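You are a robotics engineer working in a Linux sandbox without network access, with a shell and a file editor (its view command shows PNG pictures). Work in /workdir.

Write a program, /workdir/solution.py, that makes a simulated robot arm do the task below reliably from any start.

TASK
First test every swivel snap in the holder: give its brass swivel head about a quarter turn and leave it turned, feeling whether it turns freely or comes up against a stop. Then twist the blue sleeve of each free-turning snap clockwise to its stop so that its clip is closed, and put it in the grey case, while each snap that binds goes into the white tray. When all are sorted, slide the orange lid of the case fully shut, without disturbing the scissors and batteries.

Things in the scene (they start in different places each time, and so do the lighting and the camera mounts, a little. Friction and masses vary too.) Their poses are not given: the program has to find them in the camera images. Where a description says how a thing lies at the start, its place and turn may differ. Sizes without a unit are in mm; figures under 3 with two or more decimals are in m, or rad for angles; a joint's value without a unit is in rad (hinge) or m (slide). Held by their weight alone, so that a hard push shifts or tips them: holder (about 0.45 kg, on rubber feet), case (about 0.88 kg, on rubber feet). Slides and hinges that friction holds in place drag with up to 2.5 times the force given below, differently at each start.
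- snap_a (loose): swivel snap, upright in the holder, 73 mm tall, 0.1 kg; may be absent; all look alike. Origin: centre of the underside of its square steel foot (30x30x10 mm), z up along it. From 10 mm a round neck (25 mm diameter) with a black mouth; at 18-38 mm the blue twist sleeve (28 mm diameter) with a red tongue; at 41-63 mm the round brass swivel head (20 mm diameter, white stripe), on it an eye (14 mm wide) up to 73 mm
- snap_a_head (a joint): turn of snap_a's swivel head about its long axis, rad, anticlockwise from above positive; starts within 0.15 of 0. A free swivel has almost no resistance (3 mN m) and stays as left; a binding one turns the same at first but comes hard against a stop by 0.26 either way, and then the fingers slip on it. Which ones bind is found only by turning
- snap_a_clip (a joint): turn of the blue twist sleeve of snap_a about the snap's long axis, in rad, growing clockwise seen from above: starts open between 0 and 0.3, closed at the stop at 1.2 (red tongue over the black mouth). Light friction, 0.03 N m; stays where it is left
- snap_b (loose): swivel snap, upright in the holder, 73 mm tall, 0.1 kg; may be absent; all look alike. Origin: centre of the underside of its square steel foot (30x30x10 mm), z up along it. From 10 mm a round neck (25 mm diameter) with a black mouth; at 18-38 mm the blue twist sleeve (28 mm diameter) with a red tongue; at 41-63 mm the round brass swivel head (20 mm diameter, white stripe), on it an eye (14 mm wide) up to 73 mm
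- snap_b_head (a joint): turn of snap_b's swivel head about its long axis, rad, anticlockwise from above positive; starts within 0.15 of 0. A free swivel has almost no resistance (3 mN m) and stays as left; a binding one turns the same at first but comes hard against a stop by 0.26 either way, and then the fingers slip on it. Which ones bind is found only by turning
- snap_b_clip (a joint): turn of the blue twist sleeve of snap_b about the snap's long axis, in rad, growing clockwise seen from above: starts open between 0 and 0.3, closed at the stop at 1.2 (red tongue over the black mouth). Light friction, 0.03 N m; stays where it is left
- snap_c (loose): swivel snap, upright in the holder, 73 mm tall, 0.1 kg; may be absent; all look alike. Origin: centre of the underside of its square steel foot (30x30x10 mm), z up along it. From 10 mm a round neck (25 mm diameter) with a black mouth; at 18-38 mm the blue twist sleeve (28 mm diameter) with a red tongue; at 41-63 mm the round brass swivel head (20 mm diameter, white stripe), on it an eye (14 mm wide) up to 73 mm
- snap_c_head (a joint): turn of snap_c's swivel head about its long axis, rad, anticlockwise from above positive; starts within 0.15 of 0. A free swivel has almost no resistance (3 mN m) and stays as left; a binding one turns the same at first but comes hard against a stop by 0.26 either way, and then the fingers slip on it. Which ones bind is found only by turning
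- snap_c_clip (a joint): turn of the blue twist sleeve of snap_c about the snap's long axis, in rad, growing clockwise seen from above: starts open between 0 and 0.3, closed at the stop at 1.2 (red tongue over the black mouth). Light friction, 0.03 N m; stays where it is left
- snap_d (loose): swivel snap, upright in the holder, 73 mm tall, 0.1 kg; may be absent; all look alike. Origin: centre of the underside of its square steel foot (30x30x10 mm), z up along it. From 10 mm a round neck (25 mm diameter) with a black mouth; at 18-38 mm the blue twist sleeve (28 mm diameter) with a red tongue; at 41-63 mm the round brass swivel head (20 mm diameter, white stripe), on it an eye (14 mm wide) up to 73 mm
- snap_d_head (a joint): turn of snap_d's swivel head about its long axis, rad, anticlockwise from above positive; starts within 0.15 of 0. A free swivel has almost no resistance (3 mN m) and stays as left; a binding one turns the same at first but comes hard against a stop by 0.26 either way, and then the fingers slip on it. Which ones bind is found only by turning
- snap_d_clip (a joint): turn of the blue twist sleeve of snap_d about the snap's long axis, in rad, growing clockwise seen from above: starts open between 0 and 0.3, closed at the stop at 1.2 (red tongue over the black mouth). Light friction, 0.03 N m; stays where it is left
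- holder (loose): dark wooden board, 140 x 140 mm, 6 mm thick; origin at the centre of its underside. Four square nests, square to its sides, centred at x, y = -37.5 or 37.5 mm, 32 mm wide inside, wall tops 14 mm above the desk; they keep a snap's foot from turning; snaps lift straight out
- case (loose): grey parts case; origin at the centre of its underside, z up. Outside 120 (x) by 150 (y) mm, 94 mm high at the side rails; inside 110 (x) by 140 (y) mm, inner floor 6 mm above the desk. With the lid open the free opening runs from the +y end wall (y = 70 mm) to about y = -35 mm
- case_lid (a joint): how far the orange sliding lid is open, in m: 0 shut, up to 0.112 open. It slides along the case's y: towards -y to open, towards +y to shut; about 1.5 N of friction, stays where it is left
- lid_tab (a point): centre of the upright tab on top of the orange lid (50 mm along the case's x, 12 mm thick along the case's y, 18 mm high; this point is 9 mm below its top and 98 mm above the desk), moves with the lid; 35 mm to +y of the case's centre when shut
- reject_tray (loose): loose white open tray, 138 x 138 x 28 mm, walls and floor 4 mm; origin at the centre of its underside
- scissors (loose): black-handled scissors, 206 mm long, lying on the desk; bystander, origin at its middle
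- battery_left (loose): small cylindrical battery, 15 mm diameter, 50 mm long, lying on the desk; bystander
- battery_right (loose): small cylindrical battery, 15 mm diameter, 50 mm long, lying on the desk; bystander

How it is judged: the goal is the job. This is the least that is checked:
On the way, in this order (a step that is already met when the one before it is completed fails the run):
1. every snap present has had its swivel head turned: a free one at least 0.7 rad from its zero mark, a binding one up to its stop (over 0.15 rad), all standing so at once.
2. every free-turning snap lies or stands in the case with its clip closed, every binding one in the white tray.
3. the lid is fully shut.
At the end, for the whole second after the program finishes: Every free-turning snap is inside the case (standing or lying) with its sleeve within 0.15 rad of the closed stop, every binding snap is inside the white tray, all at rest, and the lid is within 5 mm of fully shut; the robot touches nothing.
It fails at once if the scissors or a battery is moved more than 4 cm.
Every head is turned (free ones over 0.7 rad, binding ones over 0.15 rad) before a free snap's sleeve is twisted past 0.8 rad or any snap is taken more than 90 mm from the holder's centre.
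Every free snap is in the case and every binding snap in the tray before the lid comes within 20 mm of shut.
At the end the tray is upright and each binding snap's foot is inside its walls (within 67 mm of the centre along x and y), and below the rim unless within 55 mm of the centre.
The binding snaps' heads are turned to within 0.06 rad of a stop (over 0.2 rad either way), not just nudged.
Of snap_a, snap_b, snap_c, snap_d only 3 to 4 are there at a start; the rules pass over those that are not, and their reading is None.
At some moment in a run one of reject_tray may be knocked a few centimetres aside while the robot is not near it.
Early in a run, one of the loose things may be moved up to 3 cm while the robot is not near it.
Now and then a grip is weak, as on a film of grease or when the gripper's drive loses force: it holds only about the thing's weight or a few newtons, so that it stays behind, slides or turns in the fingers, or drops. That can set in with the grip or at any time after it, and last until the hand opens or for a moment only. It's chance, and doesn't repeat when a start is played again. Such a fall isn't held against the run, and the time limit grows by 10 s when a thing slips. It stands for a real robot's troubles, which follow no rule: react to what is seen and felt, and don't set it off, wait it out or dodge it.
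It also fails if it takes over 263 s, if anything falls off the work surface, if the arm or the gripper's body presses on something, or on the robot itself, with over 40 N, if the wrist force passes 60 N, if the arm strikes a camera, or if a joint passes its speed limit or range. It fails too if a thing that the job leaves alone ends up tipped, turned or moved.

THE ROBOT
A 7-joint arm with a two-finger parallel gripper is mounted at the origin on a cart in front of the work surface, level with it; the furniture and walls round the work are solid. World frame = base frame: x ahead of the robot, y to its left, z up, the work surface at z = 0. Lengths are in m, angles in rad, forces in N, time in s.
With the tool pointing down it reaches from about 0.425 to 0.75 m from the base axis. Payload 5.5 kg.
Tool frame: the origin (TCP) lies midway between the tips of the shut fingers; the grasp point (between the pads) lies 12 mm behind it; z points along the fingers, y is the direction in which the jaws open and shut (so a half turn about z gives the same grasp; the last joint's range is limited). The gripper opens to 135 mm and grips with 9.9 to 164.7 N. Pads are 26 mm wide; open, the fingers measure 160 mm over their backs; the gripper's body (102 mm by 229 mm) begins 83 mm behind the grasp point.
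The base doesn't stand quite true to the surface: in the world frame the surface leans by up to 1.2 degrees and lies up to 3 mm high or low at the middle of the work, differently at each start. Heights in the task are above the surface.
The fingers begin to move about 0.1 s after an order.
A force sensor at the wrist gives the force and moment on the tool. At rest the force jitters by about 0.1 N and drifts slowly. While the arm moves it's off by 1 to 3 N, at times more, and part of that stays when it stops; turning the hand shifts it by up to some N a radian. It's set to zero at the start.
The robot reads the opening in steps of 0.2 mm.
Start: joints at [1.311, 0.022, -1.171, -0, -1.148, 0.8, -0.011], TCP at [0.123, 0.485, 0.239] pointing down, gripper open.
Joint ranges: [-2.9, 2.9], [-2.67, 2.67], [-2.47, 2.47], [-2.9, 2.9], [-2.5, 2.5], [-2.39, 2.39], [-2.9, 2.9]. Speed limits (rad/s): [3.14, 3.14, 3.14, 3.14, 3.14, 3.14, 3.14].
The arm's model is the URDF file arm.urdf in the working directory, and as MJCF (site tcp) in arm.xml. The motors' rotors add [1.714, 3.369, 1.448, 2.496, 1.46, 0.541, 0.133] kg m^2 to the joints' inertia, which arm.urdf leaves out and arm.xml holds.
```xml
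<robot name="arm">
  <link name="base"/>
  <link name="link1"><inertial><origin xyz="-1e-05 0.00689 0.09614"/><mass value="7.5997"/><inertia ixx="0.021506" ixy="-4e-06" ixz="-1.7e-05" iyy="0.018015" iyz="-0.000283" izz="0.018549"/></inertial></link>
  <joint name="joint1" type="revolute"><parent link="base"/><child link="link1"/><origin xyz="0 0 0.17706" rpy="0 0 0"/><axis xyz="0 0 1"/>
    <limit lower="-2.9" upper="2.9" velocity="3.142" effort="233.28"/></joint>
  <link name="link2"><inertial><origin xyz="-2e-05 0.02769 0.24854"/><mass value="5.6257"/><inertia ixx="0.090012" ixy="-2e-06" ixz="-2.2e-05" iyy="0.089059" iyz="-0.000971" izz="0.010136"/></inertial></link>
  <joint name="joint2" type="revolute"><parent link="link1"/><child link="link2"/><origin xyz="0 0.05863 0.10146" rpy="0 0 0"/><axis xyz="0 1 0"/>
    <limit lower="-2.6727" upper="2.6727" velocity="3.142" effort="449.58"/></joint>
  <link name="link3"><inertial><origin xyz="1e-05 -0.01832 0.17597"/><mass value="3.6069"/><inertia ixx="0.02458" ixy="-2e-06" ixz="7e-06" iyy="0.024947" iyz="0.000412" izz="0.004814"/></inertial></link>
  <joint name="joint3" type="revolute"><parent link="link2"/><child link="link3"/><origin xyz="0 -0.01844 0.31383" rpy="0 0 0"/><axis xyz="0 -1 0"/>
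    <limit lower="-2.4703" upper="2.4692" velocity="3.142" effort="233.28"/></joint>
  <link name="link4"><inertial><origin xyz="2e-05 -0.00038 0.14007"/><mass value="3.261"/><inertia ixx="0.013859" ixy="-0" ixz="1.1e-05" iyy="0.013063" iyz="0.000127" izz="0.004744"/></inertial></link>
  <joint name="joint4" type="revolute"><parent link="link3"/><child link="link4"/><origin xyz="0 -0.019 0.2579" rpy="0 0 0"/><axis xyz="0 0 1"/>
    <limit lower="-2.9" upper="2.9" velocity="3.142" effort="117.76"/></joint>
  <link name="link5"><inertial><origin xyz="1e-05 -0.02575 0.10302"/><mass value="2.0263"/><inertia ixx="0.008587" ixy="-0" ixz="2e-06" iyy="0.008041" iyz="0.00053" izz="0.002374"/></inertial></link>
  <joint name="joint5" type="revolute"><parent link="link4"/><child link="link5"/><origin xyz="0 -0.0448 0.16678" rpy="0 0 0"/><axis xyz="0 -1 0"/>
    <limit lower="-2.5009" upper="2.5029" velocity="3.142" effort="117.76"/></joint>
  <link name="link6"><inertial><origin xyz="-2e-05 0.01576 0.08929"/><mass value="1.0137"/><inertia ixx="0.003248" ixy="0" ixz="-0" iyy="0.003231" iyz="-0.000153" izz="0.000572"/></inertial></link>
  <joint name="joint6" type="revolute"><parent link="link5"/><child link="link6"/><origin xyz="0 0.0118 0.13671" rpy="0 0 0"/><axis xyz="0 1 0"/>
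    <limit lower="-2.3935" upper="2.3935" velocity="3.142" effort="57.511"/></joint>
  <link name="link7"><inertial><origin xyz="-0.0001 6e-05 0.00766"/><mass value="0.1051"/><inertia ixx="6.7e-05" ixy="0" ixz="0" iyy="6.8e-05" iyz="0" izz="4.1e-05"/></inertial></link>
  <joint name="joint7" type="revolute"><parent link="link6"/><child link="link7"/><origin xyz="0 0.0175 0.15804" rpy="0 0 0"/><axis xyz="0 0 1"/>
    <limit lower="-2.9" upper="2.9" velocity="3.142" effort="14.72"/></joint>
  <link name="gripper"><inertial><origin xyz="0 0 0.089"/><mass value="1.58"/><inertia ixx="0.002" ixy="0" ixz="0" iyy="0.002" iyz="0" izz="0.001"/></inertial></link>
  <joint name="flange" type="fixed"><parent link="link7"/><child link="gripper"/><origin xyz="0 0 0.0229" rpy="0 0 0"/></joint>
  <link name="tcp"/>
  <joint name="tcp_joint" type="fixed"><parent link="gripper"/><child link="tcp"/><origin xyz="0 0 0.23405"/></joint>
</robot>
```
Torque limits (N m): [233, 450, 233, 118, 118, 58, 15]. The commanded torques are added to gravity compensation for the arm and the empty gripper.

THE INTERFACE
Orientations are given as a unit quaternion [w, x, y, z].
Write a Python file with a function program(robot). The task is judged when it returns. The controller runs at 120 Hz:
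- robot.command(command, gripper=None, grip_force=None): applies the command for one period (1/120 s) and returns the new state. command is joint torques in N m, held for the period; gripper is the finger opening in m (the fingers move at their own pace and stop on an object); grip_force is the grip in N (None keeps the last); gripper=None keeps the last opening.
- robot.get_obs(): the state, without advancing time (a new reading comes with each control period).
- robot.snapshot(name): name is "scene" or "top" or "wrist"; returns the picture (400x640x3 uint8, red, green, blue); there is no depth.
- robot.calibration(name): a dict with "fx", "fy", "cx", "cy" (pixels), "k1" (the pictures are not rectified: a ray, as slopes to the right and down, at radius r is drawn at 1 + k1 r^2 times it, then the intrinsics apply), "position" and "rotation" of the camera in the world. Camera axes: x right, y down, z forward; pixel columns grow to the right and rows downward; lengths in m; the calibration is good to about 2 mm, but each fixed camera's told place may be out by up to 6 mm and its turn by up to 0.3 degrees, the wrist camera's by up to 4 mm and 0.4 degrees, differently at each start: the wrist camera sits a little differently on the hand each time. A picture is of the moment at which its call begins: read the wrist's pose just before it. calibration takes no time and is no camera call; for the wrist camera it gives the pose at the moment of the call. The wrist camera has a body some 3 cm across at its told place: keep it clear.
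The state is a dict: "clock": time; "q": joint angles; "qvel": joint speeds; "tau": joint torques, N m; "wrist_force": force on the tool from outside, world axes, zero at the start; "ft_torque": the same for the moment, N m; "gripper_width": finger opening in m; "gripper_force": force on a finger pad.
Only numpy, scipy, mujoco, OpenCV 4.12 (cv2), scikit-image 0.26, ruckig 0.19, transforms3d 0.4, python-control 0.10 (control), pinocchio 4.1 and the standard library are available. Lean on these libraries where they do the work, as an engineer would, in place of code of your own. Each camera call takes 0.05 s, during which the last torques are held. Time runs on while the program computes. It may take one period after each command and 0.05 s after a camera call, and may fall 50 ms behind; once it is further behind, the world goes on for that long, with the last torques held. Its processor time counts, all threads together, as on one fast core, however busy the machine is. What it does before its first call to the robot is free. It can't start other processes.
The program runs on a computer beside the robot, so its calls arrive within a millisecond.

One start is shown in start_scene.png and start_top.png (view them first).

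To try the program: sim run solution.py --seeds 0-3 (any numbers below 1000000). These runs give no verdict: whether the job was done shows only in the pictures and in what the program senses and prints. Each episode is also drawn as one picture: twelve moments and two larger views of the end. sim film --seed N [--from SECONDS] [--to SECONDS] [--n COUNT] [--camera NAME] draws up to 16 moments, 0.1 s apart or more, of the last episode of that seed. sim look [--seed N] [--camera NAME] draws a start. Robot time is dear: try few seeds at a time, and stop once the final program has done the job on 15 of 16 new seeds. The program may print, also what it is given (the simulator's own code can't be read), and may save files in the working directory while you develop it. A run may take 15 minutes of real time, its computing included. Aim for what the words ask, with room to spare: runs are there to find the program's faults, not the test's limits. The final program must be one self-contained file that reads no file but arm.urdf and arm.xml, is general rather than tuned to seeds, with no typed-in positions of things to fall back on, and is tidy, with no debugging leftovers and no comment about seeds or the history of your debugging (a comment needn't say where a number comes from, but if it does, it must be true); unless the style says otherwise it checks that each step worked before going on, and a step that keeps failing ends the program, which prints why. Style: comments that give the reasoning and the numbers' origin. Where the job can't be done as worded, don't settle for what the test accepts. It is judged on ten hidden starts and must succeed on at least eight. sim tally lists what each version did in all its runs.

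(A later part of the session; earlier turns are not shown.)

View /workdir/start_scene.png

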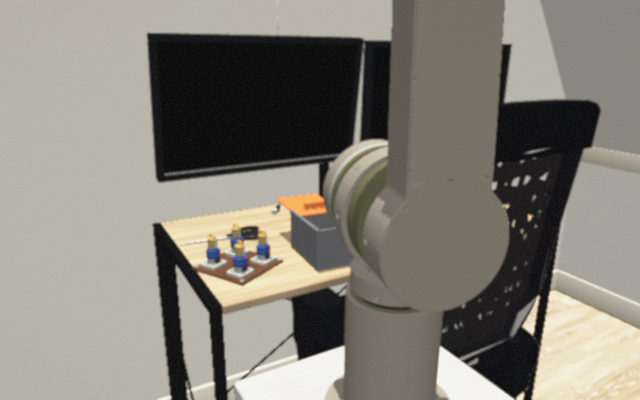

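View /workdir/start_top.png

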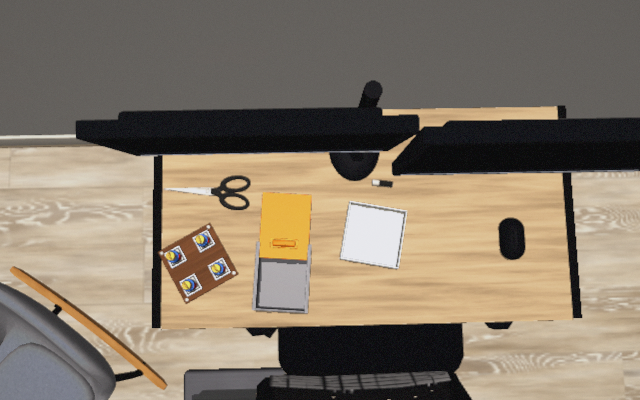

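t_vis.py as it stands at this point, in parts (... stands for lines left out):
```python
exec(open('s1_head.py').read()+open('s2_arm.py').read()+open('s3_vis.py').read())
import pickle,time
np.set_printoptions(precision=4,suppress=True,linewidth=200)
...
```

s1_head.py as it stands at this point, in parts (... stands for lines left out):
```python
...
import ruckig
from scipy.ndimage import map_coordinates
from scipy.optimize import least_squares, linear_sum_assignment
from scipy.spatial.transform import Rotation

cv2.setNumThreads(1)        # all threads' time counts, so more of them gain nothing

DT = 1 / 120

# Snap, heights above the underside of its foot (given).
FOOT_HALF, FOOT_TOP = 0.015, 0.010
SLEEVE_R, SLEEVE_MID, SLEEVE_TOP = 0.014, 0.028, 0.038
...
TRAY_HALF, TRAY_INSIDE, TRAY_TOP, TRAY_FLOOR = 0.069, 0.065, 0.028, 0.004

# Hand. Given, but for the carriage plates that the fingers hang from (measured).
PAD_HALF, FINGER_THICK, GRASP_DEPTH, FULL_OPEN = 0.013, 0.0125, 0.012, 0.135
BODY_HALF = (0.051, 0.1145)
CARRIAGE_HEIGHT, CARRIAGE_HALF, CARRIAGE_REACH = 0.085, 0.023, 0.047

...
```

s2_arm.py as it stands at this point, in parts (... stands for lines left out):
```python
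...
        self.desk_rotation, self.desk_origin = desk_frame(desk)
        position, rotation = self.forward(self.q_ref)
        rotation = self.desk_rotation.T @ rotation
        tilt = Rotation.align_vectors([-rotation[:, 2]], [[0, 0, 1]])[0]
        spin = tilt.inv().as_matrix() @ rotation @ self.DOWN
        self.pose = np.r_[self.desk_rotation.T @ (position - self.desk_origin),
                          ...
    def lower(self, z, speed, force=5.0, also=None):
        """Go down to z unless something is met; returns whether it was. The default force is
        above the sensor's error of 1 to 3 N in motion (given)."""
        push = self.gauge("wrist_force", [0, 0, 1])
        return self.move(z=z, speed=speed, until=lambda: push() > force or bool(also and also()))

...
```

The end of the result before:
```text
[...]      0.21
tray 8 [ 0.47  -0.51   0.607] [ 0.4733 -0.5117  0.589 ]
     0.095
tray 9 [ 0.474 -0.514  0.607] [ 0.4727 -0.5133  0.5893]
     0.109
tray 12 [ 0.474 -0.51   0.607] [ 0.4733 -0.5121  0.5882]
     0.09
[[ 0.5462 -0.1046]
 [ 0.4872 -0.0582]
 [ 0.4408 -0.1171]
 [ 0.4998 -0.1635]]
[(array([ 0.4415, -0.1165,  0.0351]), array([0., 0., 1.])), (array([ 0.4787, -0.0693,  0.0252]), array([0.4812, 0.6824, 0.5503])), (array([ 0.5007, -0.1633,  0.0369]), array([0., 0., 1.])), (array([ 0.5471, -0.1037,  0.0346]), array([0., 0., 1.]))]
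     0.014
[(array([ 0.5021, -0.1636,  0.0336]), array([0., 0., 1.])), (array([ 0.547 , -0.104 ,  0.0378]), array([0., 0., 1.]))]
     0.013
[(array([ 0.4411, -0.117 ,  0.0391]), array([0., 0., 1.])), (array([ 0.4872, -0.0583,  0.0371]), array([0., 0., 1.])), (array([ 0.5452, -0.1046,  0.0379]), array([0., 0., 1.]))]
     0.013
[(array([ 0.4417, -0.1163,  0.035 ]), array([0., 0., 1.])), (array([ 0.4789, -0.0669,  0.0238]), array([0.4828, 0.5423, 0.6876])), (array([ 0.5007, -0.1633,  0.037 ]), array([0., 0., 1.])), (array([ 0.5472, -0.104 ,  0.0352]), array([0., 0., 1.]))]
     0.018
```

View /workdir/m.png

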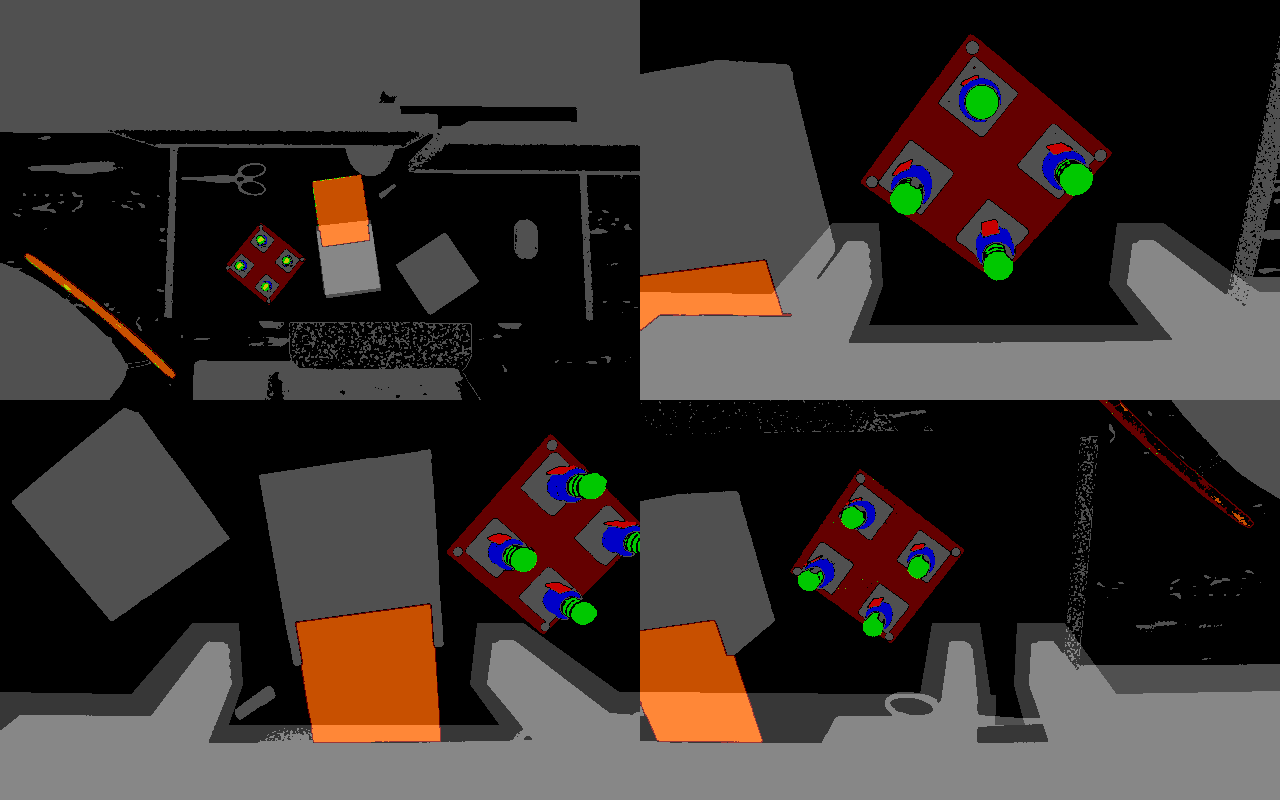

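```bash
cd /workdir; python3 - <<'E'
s=open('s3_vis.py').read()
a=s.index('def mark_bearing');s=s[:a]+'''def mark_bearing(view, xy, mark):
    """Direction from the axis of a snap in its nest to its "stripe" or "tongue", or None.

    Unrolls the side that faces the camera and finds the middle of the mark. Radii, heights
    and widths of the marks are measured.
    """
    if mark == "stripe":
        field, radius, heights, half_width = view.colour("grey"), 0.0103, (0.045, 0.060), 0.22
    else:
        field, radius, heights, half_width = view.colour("red"), 0.0153, (0.018, 0.028), 0.40
    towards = view.position[:2] - xy
    bearings = np.arctan2(towards[1], towards[0]) + np.arange(-1.3, 1.31, 0.02)
    points = np.zeros((len(bearings), 10, 3))
    points[..., :2] = (xy + radius * heading(bearings).T)[:, None]
    points[..., 2] = BOARD_TOP + np.linspace(*heights, 10)
    # A mark fills the height; the head's grey grooves fill less than half of it.
    share = np.nan_to_num(view.sample(field, view.project(points))).mean(axis=1)
    profile = np.clip(2 * share - 0.8, 0, 1)
    n = round(half_width / 0.02)
    score = np.convolve(profile, np.ones(2 * n + 1) / (2 * n + 1), "same")
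    at = score.argmax()
    near = slice(max(at - n - 8, 0), at + n + 9)
    return np.average(bearings[near], weights=profile[near]) if score[at] > 0.4 else None


@dataclass
class Sighting:
    """Where a snap is: the middle of its sleeve, and its axis from foot to head."""
    sleeve: np.ndarray
    axis: np.ndarray

    @property
    def upright(self):
        return self.axis[2] > 0.75

    def point(self, height):
        return self.sleeve + (height - SLEEVE_MID) * self.axis


def snap_blobs(view):
    """(ray to the head, ray to the sleeve, solid angle of the head) of each snap in a view."""
    # Drop the thin fringes of other things, then bridge the head's grooves and stripe.
    brass = cv2.morphologyEx(view.colour("brass").astype(np.uint8), cv2.MORPH_OPEN, np.ones((2, 2)))
    brass = cv2.morphologyEx(brass, cv2.MORPH_CLOSE, np.ones((5, 5)))
    brass = cv2.morphologyEx(brass, cv2.MORPH_OPEN, np.ones((5, 5)))
    _, labels, stats, centres = cv2.connectedComponentsWithStats(brass)
    hidden = cv2.dilate(1 - view.seen, np.ones((3, 3)), borderValue=1)
    whole = [i for i in range(1, len(stats)) if 120 < stats[i, cv2.CC_STAT_AREA] < 5000
             and not hidden[labels == i].any()]
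    sleeves = np.maximum(view.colour("blue"), view.colour("red")).astype(np.uint8) * view.seen
    _, parts = cv2.connectedComponents(cv2.dilate(sleeves, np.ones((7, 7))))
    blobs = []
    for i in whole:
        # A head's sleeve is the blue patch that it borders on most.
        bordering = parts[cv2.dilate((labels == i).astype(np.uint8), np.ones((9, 9))) > 0]
        if bordering.any():
            part = np.bincount(bordering[bordering > 0]).argmax()
            pixels = np.argwhere((parts == part) & (sleeves > 0))[:, ::-1]
            area = stats[i, cv2.CC_STAT_AREA]
            own = pixels[np.linalg.norm(pixels - centres[i], axis=1) < 2.2 * np.sqrt(area)]
            if len(own) > 15:
                blobs.append((view.ray(centres[i]), view.ray(own.mean(axis=0)),
                              area / view.focal.prod()))
    return blobs


def find_snaps(views):
    """The snaps, standing or lying, that show in both of two views."""
    first, second = views[0].position, views[1].position

    def meet(a, b):
        s, t = np.linalg.lstsq(np.c_[a, -b], second - first, rcond=None)[0]
        return (first + s * a + second + t * b) / 2, np.linalg.norm(first + s * a - second - t * b)

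    blobs = [snap_blobs(view) for view in views]
    cost, snaps = np.ones((len(blobs[0]), len(blobs[1]))), {}
    for i, j in np.ndindex(cost.shape):
        (head_a, sleeve_a, size_a), (head_b, sleeve_b, size_b) = blobs[0][i], blobs[1][j]
        head, gap = meet(head_a, head_b)
        # A head covers 314 to about 550 mm^2; a wrong pairing gives a wrong distance and size.
        area = max(size_a, size_b) * np.linalg.norm(head - first) ** 2
        if gap > 0.007 or not 0 < head[2] < 0.16 or not 2e-4 < area < 1.2e-3:
            continue
        axis = head - meet(sleeve_a, sleeve_b)[0]
        axis /= np.linalg.norm(axis)
        if axis[2] > 0.75:
            axis = UP
        # The head is the less hidden of the two; with its eye, its middle is about 55 mm up.
        cost[i, j], snaps[i, j] = gap, Sighting(head - (0.055 - SLEEVE_MID) * axis, axis)
    return [snaps[pair] for pair in zip(*linear_sum_assignment(cost)) if pair in snaps]


'''
open('s3_vis.py','w').write(s)
s=open('s1_head.py').read()
s=s.replace("DT = 1 / 120\n","DT = 1 / 120\nUP = np.array([0.0, 0.0, 1.0])\n")
open('s1_head.py','w').write(s)
s=open('s2_arm.py').read()
s=s.replace('"wrist_force", [0, 0, 1]','"wrist_force", UP').replace("[[0, 0, 1]])[0]","[UP])[0]")
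open('s2_arm.py','w').write(s)
E
cat > s4_plan.py <<'E'
# ---------------------------------------------------------------------------------- clearance
# The hand only enters crowded places straight from above, so everything is modelled as upright
# discs, one row (x, y, radius, bottom, top) each.

def monitor_face(y, z):
    """How far ahead the hand may reach with its fingertips at y, z.

    The monitors are furniture (measured): the left one's face runs from x = 0.748 at z = 0.14
    to 0.70 at z = 0.48, and the gripper's body ends 0.235 above the fingertips; the right one's
    stands at 0.69 from y = -0.43 on. 8 mm are kept free.
    """
    left = 0.748 - 0.141 * (z + 0.235 - 0.14)
    return np.where(y - BODY_HALF[1] < -0.42, 0.69, left) - 0.008


def x_limit(y, z, yaw):
    """The farthest x for the fingertips. On the right the wrist's housings stand slanted to
    the monitor, and need 85 mm whatever the yaw."""
    body = BODY_HALF[0] * np.abs(np.cos(yaw)) + BODY_HALF[1] * np.abs(np.sin(yaw))
    return monitor_face(y, z) - np.maximum(body, np.where(y < -0.3, 0.085, 0))


def yaw_room(xy, z):
    """How far the hand may be yawed either way at a place. 2.3 keeps joint 7 in its range."""
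    yaws = np.arange(0.15, 2.31, 0.01)
    blocked = xy[0] > x_limit(xy[1], z, yaws)
    return yaws[blocked.argmax()] if blocked.any() else yaws[-1]


def discs(xy, radius, bottom, top):
    xy = np.reshape(xy, (-1, 2))
    return np.c_[xy, np.broadcast_to(np.array([radius, bottom, top]).T, (len(xy), 3))]


def wall_discs(outline, pose, top):
    """Walls 4 mm thick that follow a closed outline."""
    line = np.concatenate([np.linspace(a, b, 20, endpoint=False)
                           for a, b in zip(outline, np.roll(outline, -1, axis=0))])
    return discs(placed(line, pose), 0.002, 0, top)


def snap_discs(snap):
    """A standing foot is covered whatever its turn, the sleeve together with its tongue."""
    centres = snap.point(np.array([0.005, 0.020, 0.033, 0.047, 0.058, 0.068])[:, None])
    foot = FOOT_HALF * (np.sqrt(2) if snap.upright else 1)
    radii = np.array([foot, 0.0155, 0.0155, HEAD_R, HEAD_R, 0.007])
    half = radii * np.hypot(*snap.axis[:2]) + 0.005 * abs(snap.axis[2])
    return discs(centres[:, :2], radii, centres[:, 2] - half, centres[:, 2] + half)


def hand_discs(opening, z):
    """The hand about its own axis at yaw 0, with its fingertips at height z."""
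    finger = (opening + FINGER_THICK) / 2
    carriage = opening / 2 + CARRIAGE_REACH - CARRIAGE_HALF
    body = BODY_HALF[1] - BODY_HALF[0]
    return np.r_[
        discs([(x, y) for x in (-0.0075, 0.0075) for y in (-finger, finger)], 0.007, z, 1),
        discs([(0, -carriage), (0, carriage)], CARRIAGE_HALF, z + CARRIAGE_HEIGHT, 1),
        discs([(0, -body), (0, 0), (0, body)], BODY_HALF[0], z + BODY_HEIGHT, 1)]


def clearances(poses, moving, obstacles):
    """Least sideways gap, for each pose (x, y, yaw), while the moving discs come down."""
    gaps = np.full(len(poses), 1.0)
    cos, sin = np.cos(poses[:, 2]), np.sin(poses[:, 2])
    for x, y, radius, bottom, _ in moving:
        met = obstacles[obstacles[:, 4] > bottom - 0.001]
        if len(met):
            centres = poses[:, :2] + np.c_[x * cos - y * sin, x * sin + y * cos]
            gaps = np.minimum(gaps, (cdist(centres, met[:, :2]) - met[:, 2]).min(axis=1) - radius)
    return gaps


@dataclass
class Bin:
    """The case or the tray, with the snaps last seen in it."""
    name: str
    half: tuple             # outside
    top: float
    floor: float
    inside: tuple
    mouth: tuple            # x0, x1, y0, y1 of what is open from above
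    pose: np.ndarray = None
    snaps: tuple = ()

    @property
    def corners(self):
        return box((-self.half[0], self.half[0]), (-self.half[1], self.half[1]), (0, self.top))

    @property
    def middle(self):
        return placed(rectangle(*self.mouth).mean(axis=0), self.pose)

    def holds(self, snap):
        """Whether a snap is properly in: foot and sleeve within the walls and low down, and
        the head low enough for a lid to pass."""
        within = all((np.abs(local(snap.point(h), self.pose)) < self.inside).all()
                     for h in (FOOT_TOP, SLEEVE_MID))
        foot_limit = TRAY_TOP + 0.005 if self.name == "tray" else 0.06
        return within and snap.point(0)[2] < foot_limit and snap.point(HEAD_MID)[2] < 0.075

    def walls(self):
        return wall_discs(rectangle(*np.add(self.mouth, 0.002 * np.array([-1, 1, -1, 1]))),
                          self.pose, self.top)


@dataclass
class Grasp:
    """A snap, and the hand (fingertips, yaw, width) that holds or is to hold it."""
    snap: Sighting
    tips: np.ndarray
    yaw: float
    width: float

    @property
    def overhang(self):
        """How far the snap reaches below the fingertips."""
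        return self.tips[2] - snap_discs(self.snap)[:, 3].min()


def upright_grasp(snap, yaw, by_head=False):
    height, radius = (HEAD_GRIP, HEAD_R) if by_head else (SLEEVE_GRIP, SLEEVE_R)
    return Grasp(snap, snap.point(height), yaw, 2 * radius)


def plan_grasp(snap, obstacles):
    """The grasp of a stray snap with most room; by the sleeve where there is enough."""
    if snap.upright:
        options = [upright_grasp(snap, yaw, by_head) for by_head in (False, True)
                   for yaw in sorted(np.arange(-1.5, 1.6, 0.25), key=abs)]
    else:
        along = np.arctan2(snap.axis[1], snap.axis[0])
        options = [Grasp(snap, snap.point(height) - 0.008 * UP, wrap(along + turn, np.pi), width)
                   for height, turn, width in ((SLEEVE_MID, 0, 2 * SLEEVE_R),
                                               (HEAD_MID + 0.002, 0, 2 * HEAD_R),
                                               (SNAP_TOP / 2, np.pi / 2, SNAP_TOP))]

    def room(grasp):
        x, y, z = grasp.tips
        if x > x_limit(y, LOOK_Z, grasp.yaw) or np.hypot(x, y) > 0.78 or x < 0.36:
            return -1
        hand = hand_discs(grasp.width + 0.012, z)
        return min(clearances(np.array([[x, y, grasp.yaw]]), hand, obstacles)[0], 0.003)
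    best = max(options, key=room)
    if room(best) == -1:
        raise Failure("a dropped snap lies out of the hand's reach")
    return best


def plan_place(grasp, target, obstacles):
    """Hand pose (x, y, yaw) for setting the held snap down in a bin.

    Of the places with 5 mm of room (10 in the tray), or else the most there is, it takes the
    one farthest into a corner, which leaves the most for the snaps to come.
    """
    held = snap_discs(grasp.snap)
    held[:, :2] = local(held[:, :2], np.r_[grasp.tips[:2], grasp.yaw])
    z = target.floor + grasp.overhang
    held[:, 3:] += z - grasp.tips[2]
    moving = np.r_[held, hand_discs(grasp.width + RELEASE_GAP, z)]
    x0, x1, y0, y1 = np.add(target.mouth, 0.018 * np.array([1, -1, 1, -1]))
    spots = placed(np.mgrid[x0:x1:0.003, y0:y1:0.003].reshape(2, -1).T, target.pose)
    yaws = wrap(target.pose[2], np.pi / 2) + np.arange(-4, 5) * np.pi / 8
    poses = np.array([(x, y, yaw) for yaw in yaws for x, y in spots])
    near = obstacles[np.linalg.norm(obstacles[:, :2] - target.middle, axis=1) < 0.2]
    gaps = np.minimum(clearances(poses, moving, near), 0.005 if target.name == "case" else 0.010)
    beyond = np.maximum(poses[:, 0] - x_limit(poses[:, 1], CARRY_Z + 0.04, poses[:, 2]),
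                        np.hypot(poses[:, 0], poses[:, 1]) - 0.76)
    cornered = np.abs(local(poses, np.r_[target.middle, target.pose[2]])).sum(axis=1)
    score = (gaps - 10 * np.maximum(beyond, 0) + 0.03 * cornered
             - 0.01 * poses[:, 0] - 0.0002 * np.abs(poses[:, 2]))
    return poses[score.argmax()]


E
cat > s5_job.py <<'E'
# ---------------------------------------------------------------------------------- the job

@dataclass
class Snap:
    """A snap's record. Angles are anticlockwise from above."""
    nest: int
    mouth: float            # direction of its mouth in the holder's frame
    tongue: float           # from the mouth
    free: bool = None
    closed: bool = False


class Job:
    # Turning uses almost the least grip, so that the fingers slip at a stop before the holder
    # turns; carrying uses a grip of some 25 times a snap's weight.
    TURN_GRIP, CARRY_GRIP = 12.0, 25.0
    STOP_TORQUE = 0.10
    APPROACH_GAP = 0.018    # opening beyond the part's width when the fingers come down on it
    SURVEY_Z = 0.19         # high enough to have a whole bin in the picture
    TRIES = 5

    def __init__(self, robot):
        self.robot = robot
        self.arm = Arm(robot)
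        self.mount = np.zeros(6)
        position, rotation = self.arm.forward(self.arm.obs["q"])
        self.camera = rotation.T @ (robot.calibration("wrist")["position"] - position)
        self.holder = None
        self.waiting = []   # the snaps still in their nests
        self.case = Bin("case", CASE_HALF, CASE_TOP, CASE_FLOOR, CASE_INSIDE,
                        (-RAIL_INSIDE, RAIL_INSIDE, LID_EDGE_OPEN, CASE_INSIDE[1]))
        self.tray = Bin("tray", (TRAY_HALF,) * 2, TRAY_TOP, TRAY_FLOOR, (TRAY_INSIDE,) * 2,
                        (-TRAY_INSIDE, TRAY_INSIDE) * 2)

    def run(self):
        self.find_things()
        self.calibrate()
        for snap in self.waiting:
            self.test_head(snap)
        # The binding ones go first: should one fall into the case, it is alone there.
        free = [snap for snap in self.waiting if snap.free]
        binding = [snap for snap in self.waiting if not snap.free]
        for target, snaps in ((self.tray, binding), (self.case, free)):
            if snaps or target is self.case:
                self.survey(target)
            for count, snap in enumerate(snaps, 1):
                # Beside a fourth sleeve there would be no room in the case for the fingers.
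                self.deliver(snap, target, count, by_head=len(free) == 4)
        self.shut_lid()

    def say(self, text):
        print(f"{self.arm.obs['clock']:6.1f} s  {text}")

    # Moving about and looking.

    def rise(self, z=LOOK_Z):
        """Go straight up. The monitor leans over the desk, so the yaw may have to shrink."""
        x, y, now, yaw = self.arm.pose[:4]
        room = yaw_room((x, y), z)
        if abs(yaw) > room:
            self.arm.move(z=max(now, min(z, BOARD_TOP + SNAP_TOP + 0.005)))
        if now < z - 1e-4:
            self.arm.move(z=z, yaw=np.clip(yaw, -room, room))

    def picture(self):
        arm = self.arm
        arm.rest()
        hand, calibration = arm.forward(arm.obs["q"]), self.robot.calibration("wrist")
        view = View(self.robot.snapshot("wrist"), calibration, hand, arm.width)
        view.correct(arm.desk, self.mount)
        arm.rest()
        return view

    def look(self, point, z=LOOK_Z, yaw=0.0, lean=0.0, aside=0.0, holding=False):
        """Picture a point from 0.2 rad short of overhead, which puts it in the middle of the
        part of the picture that the hand leaves free; aside shifts the camera to the left."""
        back = self.camera[0] * np.cos(lean) - self.camera[2] * np.sin(lean)
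        up = -self.camera[2] * np.cos(lean) - self.camera[0] * np.sin(lean)
        ahead = back - (z + up - point[2]) * np.tan(0.2 + lean)
        x, y = point[:2] + turned([ahead, aside - self.camera[1]], yaw)
        x = np.clip(x, 0.42, x_limit(y, z, yaw))
        y = max(y, -np.sqrt(0.77 ** 2 - x ** 2))
        if not holding:
            self.rise()
            self.arm.jaws(FULL_OPEN, wait=False)
        self.arm.move(x, y, z, yaw, tilt=turned([0, -lean], yaw))
        while not holding and self.arm.width < FULL_OPEN - 0.02:
            self.arm.hold(0.05)
        return self.picture()

    def find_things(self):
        """Rough poses from the top camera, searched over all of the desk within reach."""
        quarter, whole = np.arange(-0.785, 0.78, 0.087), np.arange(0, 2 * np.pi, 0.15)
        area = (0.55, -0.27), (0.16, 0.42)
        for _ in range(self.TRIES):
            self.arm.rest()
            view = View(self.robot.snapshot("top"), self.robot.calibration("top"))
            self.holder = match(view, "holder", *area, quarter)
            self.case.pose = match(view, "case", *area, whole)
            if self.holder is not None and self.case.pose is not None:
                view.hide(placed(self.case.corners, self.case.pose))
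                self.tray.pose = match(view, "tray", *area, quarter)
                if self.tray.pose is not None:
                    return
        raise Failure("holder, case and tray are not all in the top picture")

    def spot_holder(self, view):
        """The search covers the top camera's error and a shift of 3 cm (given)."""
        return match(view, "holder", self.holder[:2], 0.05,
                     self.holder[2] + np.arange(-0.35, 0.36, 0.05))

    def calibrate(self):
        """Fit camera mount, desk and holder, and list the snaps."""
        # Swing round the base first: a straight line would pass close to it.
        swing = (np.arctan2(*self.arm.pose[1::-1]) + np.arctan2(*self.holder[1::-1])) / 2
        self.arm.move(*(0.48 * heading(swing)), z=0.22, yaw=1.2)
        for _ in range(self.TRIES):
            views, poses = [], []
            for yaw, lean in ((1.2, 0), (0, 0.3), (-1.2, 0), (0, 0)):
                views.append(self.look(np.r_[self.holder[:2], 0], yaw=yaw, lean=lean))
                poses.append(self.spot_holder(views[-1]))
                if poses[-1] is not None:
                    self.holder = poses[-1]
            fit = None if any(pose is None for pose in poses) else fit_rig(views, poses)
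            if fit:
                break
            self.say("the views of the holder disagree; looking again")
        else:
            raise Failure("could not measure the holder")
        self.holder, desk, self.mount = fit
        self.arm.set_desk(desk)
        for view in views:
            view.correct(desk, self.mount)
        for nest, xy in enumerate(placed(NESTS, self.holder)):
            top = np.r_[xy, BOARD_TOP + HEAD_MID + 0.01]
            brass = [view.sample(view.colour("brass"), view.project([top]))[0] for view in views]
            if np.nanmean(brass) < 0.5:
                continue
            tongues = [mark_bearing(view, xy, "tongue") for view in views]
            tongues = np.array([t for t in tongues if t is not None]) - self.holder[2]
            if not len(tongues):
                raise Failure(f"the tongue of snap {nest} does not show")
            # The foot is square to the holder and the clip starts open: that fixes the mouth.
            tongue = np.angle(np.exp(1j * tongues).sum())
            mouth = np.pi / 2 * np.round((tongue - CLIP_TRAVEL + CLIP_START) / (np.pi / 2))
            self.waiting.append(Snap(nest, mouth, np.clip(tongue - mouth, 0.9, CLIP_TRAVEL)))
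        if len(self.waiting) < 3:
            raise Failure(f"only {len(self.waiting)} snaps seen in the holder")
        self.say(f"snaps in nests {[snap.nest for snap in self.waiting]}")

    def check_holder(self):
        """Measure the holder again: it may have been moved, by someone else or by the fingers."""
        for lean, aside in ((0, 0), (0, 0.04), (0, -0.04), (0.2, 0), (0, 0)):
            view = self.look(np.r_[self.holder[:2], 0], lean=lean, aside=aside)
            pose = fit_holder(view, self.holder)
            if pose is None and (rough := self.spot_holder(view)) is not None:
                self.holder, pose = rough, fit_holder(view, rough)
            if pose is not None:
                self.holder = pose
                return
        raise Failure("lost sight of the holder")

    def measure_bin(self, target, views):
        """The bin's pose in the views, or None. It may have been knocked some centimetres."""
        if target is self.tray:
            for view in views:
                view.hide(placed(self.case.corners, self.case.pose))
        rough = match(views[0], target.name, target.pose[:2], 0.07,
                      target.pose[2] + np.arange(-6, 7) * (0.13 if target is self.tray else 0.06))
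        return None if rough is None else fit_box(views, target.corners, rough)

    def look_twice(self, point, holding=False):
        """A stereo pair. 45 mm to either side, the case's walls hide none of its floor."""
        first = 0.045 if self.arm.pose[1] > point[1] else -0.045
        return [self.look(point, self.SURVEY_Z, aside=aside, holding=holding)
                for aside in (first, -first)]

    def survey(self, target, holding=False):
        """Measure a bin and the snaps in it; returns all the snaps in sight."""
        for _ in range(self.TRIES):
            middle = target.middle
            views = self.look_twice(np.r_[middle, target.top], holding)
            snaps = find_snaps(views)
            pose = self.measure_bin(target, views)
            if pose is not None:
                target.pose = pose
                if np.linalg.norm(target.middle - middle) < 0.025:     # else not well in view
                    target.snaps = [snap for snap in snaps if target.holds(snap)]
                    return snaps
        raise Failure(f"could not measure the {target.name}")

    def nested(self, snap):
        return Sighting(np.r_[placed(NESTS[snap.nest], self.holder), BOARD_TOP + SLEEVE_MID], UP)

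    def obstacles(self, besides=None):
        """Discs for everything known to stand on the desk, besides one snap."""
        case = self.case.pose
        lid = np.mgrid[-0.045:0.046:0.015, -0.170:-0.044:0.0125].reshape(2, -1).T
        tab = np.c_[np.linspace(-0.02, 0.02, 7), np.full(7, LID_EDGE_OPEN - TAB_SHUT)]
        snaps = [*map(self.nested, self.waiting), *self.case.snaps, *self.tray.snaps]
        return np.concatenate([
            self.case.walls(), self.tray.walls(),
            wall_discs(rectangle(-0.058, 0.058, -0.073, 0.073), case, CASE_TOP),
            discs(placed(lid, case), 0.010, 0, LID_TOP),
            discs(placed(tab, case), 0.008, 0, TAB_TOP),
            discs(placed(NESTS, self.holder), 0.022, 0, NEST_TOP),
            *(snap_discs(snap) for snap in snaps if besides is None
              or np.linalg.norm(snap.sleeve - besides.sleeve) > 0.015)])

    # Turning heads and sleeves.

    def facing(self, snap):
        """The hand's yaw that puts the camera on the side of the snap's mouth."""
        return wrap(self.holder[2] + snap.mouth - np.pi)

    def reach_down(self, grasp, gap):
        """Bring the open fingers down round a snap; returns whether nothing was in the way."""
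        arm, (x, y, z) = self.arm, grasp.tips
        room = yaw_room((x, y), LOOK_Z)
        arm.jaws(grasp.width + gap, wait=False)
        arm.move(x, y, LOOK_Z, np.clip(grasp.yaw, -room, room))
        arm.jaws(grasp.width + gap)
        if abs(grasp.yaw) > room:
            arm.move(z=BOARD_TOP + SNAP_TOP + 0.005)
            arm.move(yaw=grasp.yaw)
        if arm.lower(z, speed=0.08, force=6):
            self.say("the fingers met something on the way down")
            self.rise()
            return False
        return True

    def twist(self, grasp, angle, least):
        """Grip, turn and let go; returns whether a stop was felt.

        A stop is a torque that opposes the turn while the hand goes on for 0.2 rad; the turn
        then ends, provided that the hand has gone at least the angle least.
        """
        arm, start = self.arm, self.arm.pose[3]
        felt = False
        if abs(arm.jaws(0, self.TURN_GRIP) - grasp.width) < 0.004:
            torque = arm.gauge("ft_torque", -np.sign(angle) * UP)
            last_easy = start

            def at_stop():
                nonlocal last_easy
                if torque() < self.STOP_TORQUE:
                    last_easy = arm.pose[3]
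                return abs(arm.pose[3] - last_easy) > 0.2 and abs(arm.pose[3] - start) > least
            felt = arm.move(yaw=start + angle, spin=1.0, until=at_stop)
        arm.jaws(grasp.width + self.APPROACH_GAP)
        return felt

    def read_mark(self, snap, mark, back_to):
        """A mark's angle from the mouth, seen between the open fingers, or None. If the mark
        has stayed behind, out of sight, the hand turns back for a second look."""
        for yaw in (self.arm.pose[3], back_to):
            self.arm.move(yaw=yaw)
            bearing = mark_bearing(self.picture(), self.nested(snap).sleeve[:2], mark)
            if bearing is not None:
                return wrap(bearing - self.holder[2] - snap.mouth)
        return None

    def test_head(self, snap):
        """Turn a head anticlockwise by a quarter turn, or up to its stop.

        A weak grip can make a stop feel free or leave a free head behind, so the stripe must
        bear out the feel. Close to the monitor the turn takes several strokes.
        """
        angle = 0.0
        for _ in range(self.TRIES + 3):
            self.check_holder()
            place = self.nested(snap)
            room = yaw_room(place.sleeve, BOARD_TOP + SNAP_TOP + 0.005)
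            stroke = min(max(np.pi / 2 - angle, 0.5), 2 * room)
            # The camera sits 0.24 rad round from the hand's x axis; this keeps the stripe in view.
            start = np.clip(self.facing(snap) + angle - 0.45, -room, room - stroke)
            grasp = upright_grasp(place, start, by_head=True)
            if not self.reach_down(grasp, self.APPROACH_GAP):
                continue
            felt = self.twist(grasp, stroke, least=min(0.75, 0.9 * stroke))
            seen = self.read_mark(snap, "stripe", start)
            self.say(f"snap {snap.nest}: {'a' if felt else 'no'} stop felt, stripe at "
                     + ("no visible place" if seen is None else f"{seen:.2f} rad"))
            if seen is None:
                continue
            angle = seen
            at_stop = abs(angle - HEAD_STOP - NEST_PLAY) < 0.15
            if (felt and at_stop) or angle > 1.2:
                snap.free = not at_stop
                return
        raise Failure(f"could not tell whether snap {snap.nest} turns freely")

    def close_clip(self, snap):
        """One try at twisting a sleeve to its stop. The fingers start to either side of the
        tongue, and are left open round the sleeve."""
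        place = self.nested(snap)
        room = yaw_room(place.sleeve, BOARD_TOP + SNAP_TOP + 0.005)
        stroke = min(max(snap.tongue, 0) + 0.5, 2 * room)
        start = np.clip(self.facing(snap) + snap.tongue + 0.1, stroke - room, room)
        grasp = upright_grasp(place, start)
        if not self.reach_down(grasp, self.APPROACH_GAP):
            return
        felt = self.twist(grasp, -stroke, least=min(snap.tongue + 0.15, 0.9 * stroke))
        seen = self.read_mark(snap, "tongue", start)
        self.say(f"snap {snap.nest}: {'a' if felt else 'no'} stop felt, tongue at "
                 + ("no visible place" if seen is None else f"{seen:.2f} rad"))
        if seen is not None:
            # Closed, the tongue is at -NEST_PLAY, as the twist takes the foot along that far.
            snap.tongue, snap.closed = seen, felt and seen + NEST_PLAY < 0.10

    # Carrying.

    def deliver(self, snap, target, count, by_head):
        """Take a snap to its bin, where there must then be count of them."""
        stray = None
        for _ in range(self.TRIES + 3):
            if stray:
                grasp = plan_grasp(stray, self.obstacles(besides=stray))
                ready = self.reach_down(grasp, 0.012)
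            else:
                grasp, ready = self.reach_for_nested(snap, by_head)
                if not ready:
                    continue
            if snap in self.waiting:
                self.waiting.remove(snap)
            carried = ready and self.pick_up(grasp) and self.put_down(grasp, target)
            last_held = self.arm.pose[:2].copy()
            if carried:
                self.survey(target)
                if len(target.snaps) >= count:
                    self.say(f"snap {snap.nest} is in the {target.name}")
                    return
            stray = self.search(last_held, target, count)
            if stray is None:
                self.say(f"snap {snap.nest} has fallen into the {target.name}")
                return
            if stray.upright and np.linalg.norm(stray.sleeve - self.nested(snap).sleeve) < 0.006:
                stray = None
                self.waiting.append(snap)
            self.say(f"snap {snap.nest} is " + ("astray" if stray else "still in its nest"))
        raise Failure(f"could not get snap {snap.nest} into the {target.name}")

    def reach_for_nested(self, snap, by_head):
        """Close a free snap's clip if need be, and bring the fingers round the snap; returns
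        the grasp and whether all is ready for it."""
        self.check_holder()
        place = self.nested(snap)
        room = yaw_room(place.sleeve, CARRY_Z + HEAD_GRIP)
        if snap.free and not snap.closed:
            self.close_clip(snap)
            grasp = upright_grasp(place, np.clip(self.arm.pose[3], -room, room), by_head)
            if snap.closed:
                self.arm.move(z=grasp.tips[2], yaw=grasp.yaw)
            return grasp, snap.closed
        yaw = np.clip(self.facing(snap) + snap.tongue - 0.2, -room, room)
        grasp = upright_grasp(place, yaw, by_head)
        return grasp, self.reach_down(grasp, self.APPROACH_GAP)

    def slipped(self, grasp):
        """A snap gets thinner upwards, so the fingers close when it slides down between them."""
        return self.arm.width < grasp.width - 0.003

    def pick_up(self, grasp):
        """Grip and lift; returns whether the snap came along. If it slides, it is put back."""
        arm = self.arm
        width = arm.jaws(0, self.CARRY_GRIP)
        if width > 0.015:
            grasp.width = width
            pull = arm.gauge("wrist_force", -UP)
            # A lying snap may swing down about the fingers, by up to 45 mm.
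            z = CARRY_Z + (grasp.overhang if grasp.snap.upright else 0.045)
            if not arm.move(z=z, speed=0.15, until=lambda: pull() > 10 or self.slipped(grasp)):
                return True
            self.say("the snap slid or caught while being lifted")
            arm.hold(0.1)
            if arm.width > 0.002:
                arm.lower(grasp.tips[2], speed=0.06, also=lambda: arm.width < 0.002)
        arm.jaws(grasp.width + 0.012)
        return False

    def put_down(self, grasp, target):
        """Carry the snap to a free place in the bin and let go; False if it fell on the way."""
        arm = self.arm
        slack = 0.02 if grasp.snap.upright else 0.045       # how far it may hang lower unnoticed

        def carry(x, y, yaw):
            nonlocal slack
            if arm.move(x, y, yaw=yaw, until=lambda: self.slipped(grasp) and slack < 0.055):
                # Sliding from the sleeve to the eye lowers the snap by up to 52 mm.
                self.say("the snap is sliding in the fingers")
                slack = 0.055
                arm.move(z=arm.pose[2] + 0.035, until=lambda: arm.width < 0.002)
                if arm.width > 0.002:
                    arm.move(x, y, yaw=yaw, until=lambda: arm.width < 0.002)
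            return arm.width > 0.002

        for last_try in (False, True):
            height = arm.pose[2]
            if target is self.tray or last_try:
                # The tray may have been knocked since it was surveyed.
                x, y = target.middle
                if not carry(min(x + 0.03, x_limit(y, height, 0)), y + 0.02, 0):
                    return False
                pose = self.measure_bin(target, [self.picture()])
                if last_try or pose is None or np.abs((pose - target.pose) * [1, 1, 0.08]).max() > 0.004:
                    self.say(f"looking at the {target.name} again")
                    self.survey(target, holding=True)
            arm.rest()
            if not carry(*plan_place(grasp, target, self.obstacles())):
                return False
            floor = target.floor + grasp.overhang

            def dropped():
                return arm.width < 0.002
            blocked = arm.lower(floor + slack + 0.003, speed=0.12, force=6, also=dropped)
            if not blocked:
                # 8 mm past the floor cover the errors of its height and of a stray's shape.
                arm.lower(floor - 0.008, speed=0.025, force=3, also=dropped)
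            if not blocked or last_try or dropped():
                break
            self.say("the snap met something on the way down")
            arm.move(z=height)
        arm.jaws(arm.width + RELEASE_GAP)
        return True

    def search(self, last_held, target, count):
        """Find the snap that left the fingers; None if it has ended up in its bin.

        It is the one that is neither waiting in a nest nor sorted.
        """
        def sorted_or_waiting(seen):
            if self.tray.holds(seen) and target is self.case or target.holds(seen):
                return True
            return seen.upright and any(
                np.linalg.norm((seen.sleeve - self.nested(snap).sleeve)[:2]) < 0.012
                for snap in self.waiting)

        middle = np.mean([self.holder[:2], self.tray.pose[:2]], axis=0)
        for place in (last_held, None, self.case.middle, self.holder[:2], self.tray.pose[:2],
                      *(middle + (0.12, y) for y in (0, 0.2, -0.2)), None):
            if place is None:
                in_sight = self.survey(target)
                if len(target.snaps) >= count:
                    return None
            else:
                in_sight = find_snaps(self.look_twice(np.r_[place, 0.05]))
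            for stray in (seen for seen in in_sight if not sorted_or_waiting(seen)):
                # Look again from right above: better placed, and it shows that it lies still.
                for seen in find_snaps(self.look_twice(stray.sleeve)):
                    if np.linalg.norm(seen.sleeve - stray.sleeve) < 0.03:
                        if not sorted_or_waiting(seen):
                            return seen
        raise Failure("a dropped snap is nowhere to be seen")

    # The lid.

    def measure_lid(self):
        for aside in (0, 0.02, -0.02):
            view = self.look(np.r_[self.case.middle, CASE_TOP], self.SURVEY_Z, aside=aside)
            pose = fit_box([view], self.case.corners, self.case.pose)
            opening = None if pose is None else lid_opening(view, pose)
            if opening is not None:
                self.case.pose = pose
                return opening
        raise Failure("could not see the lid's edge")

    def shut_lid(self):
        """Push the tab from behind with the fingers' edges, which needs no grip.

        The hand leans 0.2 rad towards the robot to keep the wrist away from the monitors. The
        last 10 mm are slow and end on a rise in force, as about 7 N at this height would tip
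        the case (8.6 N of weight, 75 mm from its edge).
        """
        arm, lean = self.arm, 0.2
        z = LID_TOP + 0.007
        lead = PAD_HALF / np.cos(lean) + (TAB_TOP - 0.003 - z) * np.tan(lean)
        shut = TAB_SHUT - TAB_HALF - lead       # the fingertips' y in the case with the lid shut
        for _ in range(self.TRIES):
            opening = self.measure_lid()
            self.say(f"the lid is {1000 * opening:.1f} mm open")
            if opening < 0.002:
                return
            case = self.case.pose
            yaw = wrap(case[2] - np.pi / 2)
            hand = {"yaw": yaw, "tilt": turned([0, -lean], yaw)}

            def go(y, height, **how):
                return arm.move(*placed([0, y], case), height, **hand, **how)
            arm.jaws(0.010, wait=False)
            behind = shut - opening - 0.008
            go(behind, LOOK_Z)
            arm.jaws(0.010)
            push = arm.gauge("wrist_force", UP)
            if not go(behind, z, speed=0.05, until=lambda: push() > 6):
                drag = arm.gauge("wrist_force", np.r_[heading(yaw), 0])
                if not go(max(shut - 0.010, behind), z, speed=0.05, until=lambda: drag() > 9):
                    go(shut + 0.003, z, speed=0.01, until=lambda: drag() > 6)
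                go(local(arm.pose, case)[1] - 0.006, z)
            go(local(arm.pose, case)[1], LOOK_Z)
        raise Failure("the lid does not shut")


def program(robot):
    job = Job(robot)
    try:
        job.run()
        job.say("done")
    except Failure as failure:
        job.say(f"giving up: {failure}")
    job.arm.rest()
E
python3 - <<'E'
s=open('s1_head.py').read()
s=s.replace("PAD_HALF, FINGER_THICK, GRASP_DEPTH, FULL_OPEN = 0.013, 0.0125, 0.012, 0.135\nBODY_HALF = (0.051, 0.1145)","PAD_HALF, FINGER_THICK, FULL_OPEN = 0.013, 0.0125, 0.135\nBODY_HALF, BODY_HEIGHT = (0.051, 0.1145), 0.095")
s=s.replace("LOOK_Z = ","RELEASE_GAP = 0.007         # how much the jaws open to let a snap go in a crowded bin\nLOOK_Z = ")
s=s.replace("from scipy.spatial.transform","from scipy.spatial.distance import cdist\nfrom scipy.spatial.transform")
open('s1_head.py','w').write(s)
E
cat > hook.py <<'E'

# ---- dev logging
import pickle,os,traceback
_prog=program
class _Rec:
    def __init__(s,r): s.r=r;s.L=[];s.S=[];s.job=None
    def get_obs(s): return s.r.get_obs()
    def calibration(s,n): return s.r.calibration(n)
    def snapshot(s,n):
        o=s.r.get_obs();c=s.r.calibration(n);im=s.r.snapshot(n);j=s.job
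        s.S.append(dict(n=n,t=o['clock'],c=c,im=im,T=j.arm.forward(o['q']),w=o['gripper_width'],desk=j.arm.desk,mount=j.mount,holder=j.holder,case=j.case.pose,tray=j.tray.pose));return im
    def command(s,t,g=None,f=None):
        o=s.r.command(t,g,f);a=s.job.arm
        s.L.append(np.r_[o['clock'],a.pose,o['wrist_force'],o['ft_torque'],o['gripper_width'],o['gripper_force'],a.q_ref-o['q'],o['qvel']]);return o
_init=Job.__init__
def _i(self,r): _init(self,r);r.job=self
Job.__init__=_i
def program(robot):
    np.set_printoptions(precision=4,suppress=True,linewidth=200)
    r=_Rec(robot)
    try: _prog(r)
    except Exception: print(traceback.format_exc())
    j=r.job;print('holder',j.holder,'case',j.case.pose,'tray',j.tray.pose,'desk',j.arm.desk,'mount',j.mount,'fr',(j.arm.dry/Arm.DRY).round(2))
    n='d/run_%06d.pkl'%(int(abs(r.S[0]['c']['position'][0])*1e8)%1000000);print(n)
    pickle.dump((r.S,np.array(r.L)),open(n,'wb'))
E
cat > build.sh <<'E'
cat s1_head.py s2_arm.py s3_vis.py s4_plan.py s5_job.py > solution.py; cat solution.py hook.py > dev.py
E
sh build.sh; python3 t_vis.py | tail -38 | cut -c1-420; cat > t_plan.py <<'E'
from solution import *
import time
np.set_printoptions(precision=4,suppress=True,linewidth=200)
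j=Job.__new__(Job);j.holder=np.array([.5,-.1,.2]);j.waiting=[]
j.case = Bin("case", CASE_HALF, CASE_TOP, CASE_FLOOR, CASE_INSIDE,(-RAIL_INSIDE, RAIL_INSIDE, LID_EDGE_OPEN, CASE_INSIDE[1]),np.array([.5,-.3,1.7]))
j.tray = Bin("tray", (TRAY_HALF,) * 2, TRAY_TOP, TRAY_FLOOR, (TRAY_INSIDE,) * 2,(-TRAY_INSIDE, TRAY_INSIDE) * 2,np.array([.6,-.47,.3]))
for T,seq in ((j.case,'sss'),(j.case,'hhhh'),(j.case,'ssl'),(j.case,'lss'),(j.case,'sls'),(j.tray,'ssss'),(j.tray,'sll')):
    T.snaps=[];print(T.name,seq)
    for k in seq:
        if k=='l': g=plan_grasp(Sighting(np.array([.5,.05,.015]),np.array([1.,0,0])),j.obstacles())
        else: g=upright_grasp(Sighting(np.array([.5,0,.034]),UP),0,k=='h')
        t=time.time();p=plan_place(g,T,j.obstacles());t=time.time()-t
        z=T.floor+g.overhang;held=snap_discs(g.snap);held[:,:2]=local(held[:,:2],np.r_[g.tips[:2],g.yaw]);held[:,3:]+=z-g.tips[2]
        print('  ',local(p,T.pose),p,clearances(p[None],np.r_[held,hand_discs(g.width+RELEASE_GAP,z)],j.obstacles()),round(t,2))
        T.snaps.append(Sighting(np.r_[p[:2],T.floor+(.015 if k=='l' else .028)],turned(g.snap.axis,p[2]-g.yaw)))
E
python3 t_plan.py
```

```text
      [[None, None, None, None], [0.97, 1.03, 1.24, 1.16]]
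9 None []
      [[None, None, None, None], [None, None, None, None]]
12 None []
      [[None, None, None, None], [None, None, None, None]]
13 None [array([-0.05,  0.1 ]), array([0.11, 0.35])]
      [[-0.02, 0.18, 0.13, 0.08], [0.91, 0.93, 1.16, 1.15]]
14 [ 0.4935 -0.1109 -0.6662] [array([-0.19, -0.09]), array([-0.04,  0.03]), array([0.02, 0.07]), array([0.34, 0.02])]
      [[-0.15, -0.1, -0.02, 0.13], [0.94, 0.96, None, None]]
     0.367
case 1 [ 0.502 -0.298  1.7  ] [ 0.5    -0.3022  1.7187] 0.10865013301372528
     0.197
case 8 [ 0.502 -0.302  1.7  ] [ 0.4996 -0.3029  1.7157] 0.10867541837692263
     0.174
case 9 [ 0.506 -0.334  1.8  ] None False
     0.204
case 12 [ 0.502 -0.302  1.7  ] [ 0.5003 -0.3033  1.7123] 0.10886201250553132
     0.216
case 13 [ 0.502 -0.298  1.7  ] [ 0.4999 -0.3027  1.7117] 0.10726863265037537
     0.183
tray 8 [ 0.47  -0.51   0.607] [ 0.4733 -0.5117  0.589 ]
     0.09
tray 9 [ 0.474 -0.514  0.607] [ 0.4727 -0.5133  0.5893]
     0.093
tray 12 [ 0.474 -0.51   0.607] [ 0.4733 -0.5121  0.5882]
     0.095
[[ 0.5462 -0.1046]
 [ 0.4872 -0.0582]
 [ 0.4408 -0.1171]
 [ 0.4998 -0.1635]]
[(array([ 0.4414, -0.1164,  0.0339]), array([0., 0., 1.])), (array([ 0.5006, -0.1632,  0.0363]), array([0., 0., 1.])), (array([ 0.5471, -0.1037,  0.0336]), array([0., 0., 1.]))]
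     0.024
[(array([ 0.4418, -0.1165,  0.0375]), array([0., 0., 1.])), (array([ 0.488 , -0.0576,  0.0385]), array([0., 0., 1.])), (array([ 0.5019, -0.1635,  0.034 ]), array([0., 0., 1.])), (array([ 0.5469, -0.104 ,  0.0371]), array([0., 0., 1.]))]
     0.026
[(array([ 0.441 , -0.1171,  0.0396]), array([0., 0., 1.])), (array([ 0.4872, -0.0583,  0.0362]), array([0., 0., 1.])), (array([ 0.4995, -0.1631,  0.0409]), array([0., 0., 1.])), (array([ 0.5456, -0.1043,  0.0371]), array([0., 0., 1.]))]
     0.026
[(array([ 0.4417, -0.1164,  0.034 ]), array([0., 0., 1.])), (array([ 0.5006, -0.1633,  0.0366]), array([0., 0., 1.])), (array([ 0.5473, -0.1039,  0.0342]), array([0., 0., 1.]))]
     0.025
case sss
   [-0.016  0.043] [ 0.4594 -0.3214  0.1292] [0.0053] 0.28
   [-0.016 -0.008] [ 0.51   -0.3148  0.1292] [0.0053] 0.13
   [0.026 0.019] [ 0.4778 -0.2767 -1.4416] [0.0048] 0.1
case hhhh
   [0.02  0.043] [ 0.4548 -0.2857  0.1292] [0.0053] 0.09
   [ 0.02  -0.008] [ 0.5054 -0.2791  0.1292] [0.0053] 0.09
   [-0.025  0.028] [ 0.4755 -0.3284 -1.0489] [0.005] 0.1
   [-0.022 -0.014] [ 0.5167 -0.32    0.1292] [-0.0003] 0.1
case ssl
   [-0.016  0.043] [ 0.4594 -0.3214  0.1292] [0.0053] 0.1
   [-0.016 -0.008] [ 0.51   -0.3148  0.1292] [0.0053] 0.1
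   [0.023 0.01 ] [ 0.4871 -0.2785 -0.2635] [-0.0036] 0.1
case lss
   [0.014 0.031] [ 0.4675 -0.2901 -0.6562] [0.0069] 0.09
   [-0.028  0.037] [ 0.4669 -0.3325  1.3073] [0.001] 0.1
   [ 0.017 -0.011] [ 0.5087 -0.2817  0.5219] [0.0007] 0.09
case sls
   [-0.016  0.043] [ 0.4594 -0.3214  0.1292] [0.0053] 0.09
   [0.02  0.004] [ 0.4935 -0.2807 -0.6562] [0.0009] 0.1
   [-0.031 -0.002] [ 0.506  -0.3305 -1.4416] [-0.0001] 0.09
tray ssss
   [-0.032  0.022] [ 0.5629 -0.4584 -0.0927] [0.0102] 0.3
   [-0.041 -0.023] [ 0.5676 -0.5041  0.6927] [0.0006] 0.14
   [0.007 0.034] [ 0.5966 -0.4354 -0.0927] [-0.0016] 0.14
   [-0.008 -0.002] [ 0.5929 -0.4743 -0.0927] [-0.0085] 0.14
tray sll
   [-0.032  0.022] [ 0.5629 -0.4584 -0.0927] [0.0102] 0.13
   [0.007 0.046] [ 0.5931 -0.424  -0.0927] [-0.0055] 0.15
   [-0.047 -0.02 ] [ 0.561  -0.503  -0.8781] [-0.0063] 0.16
```

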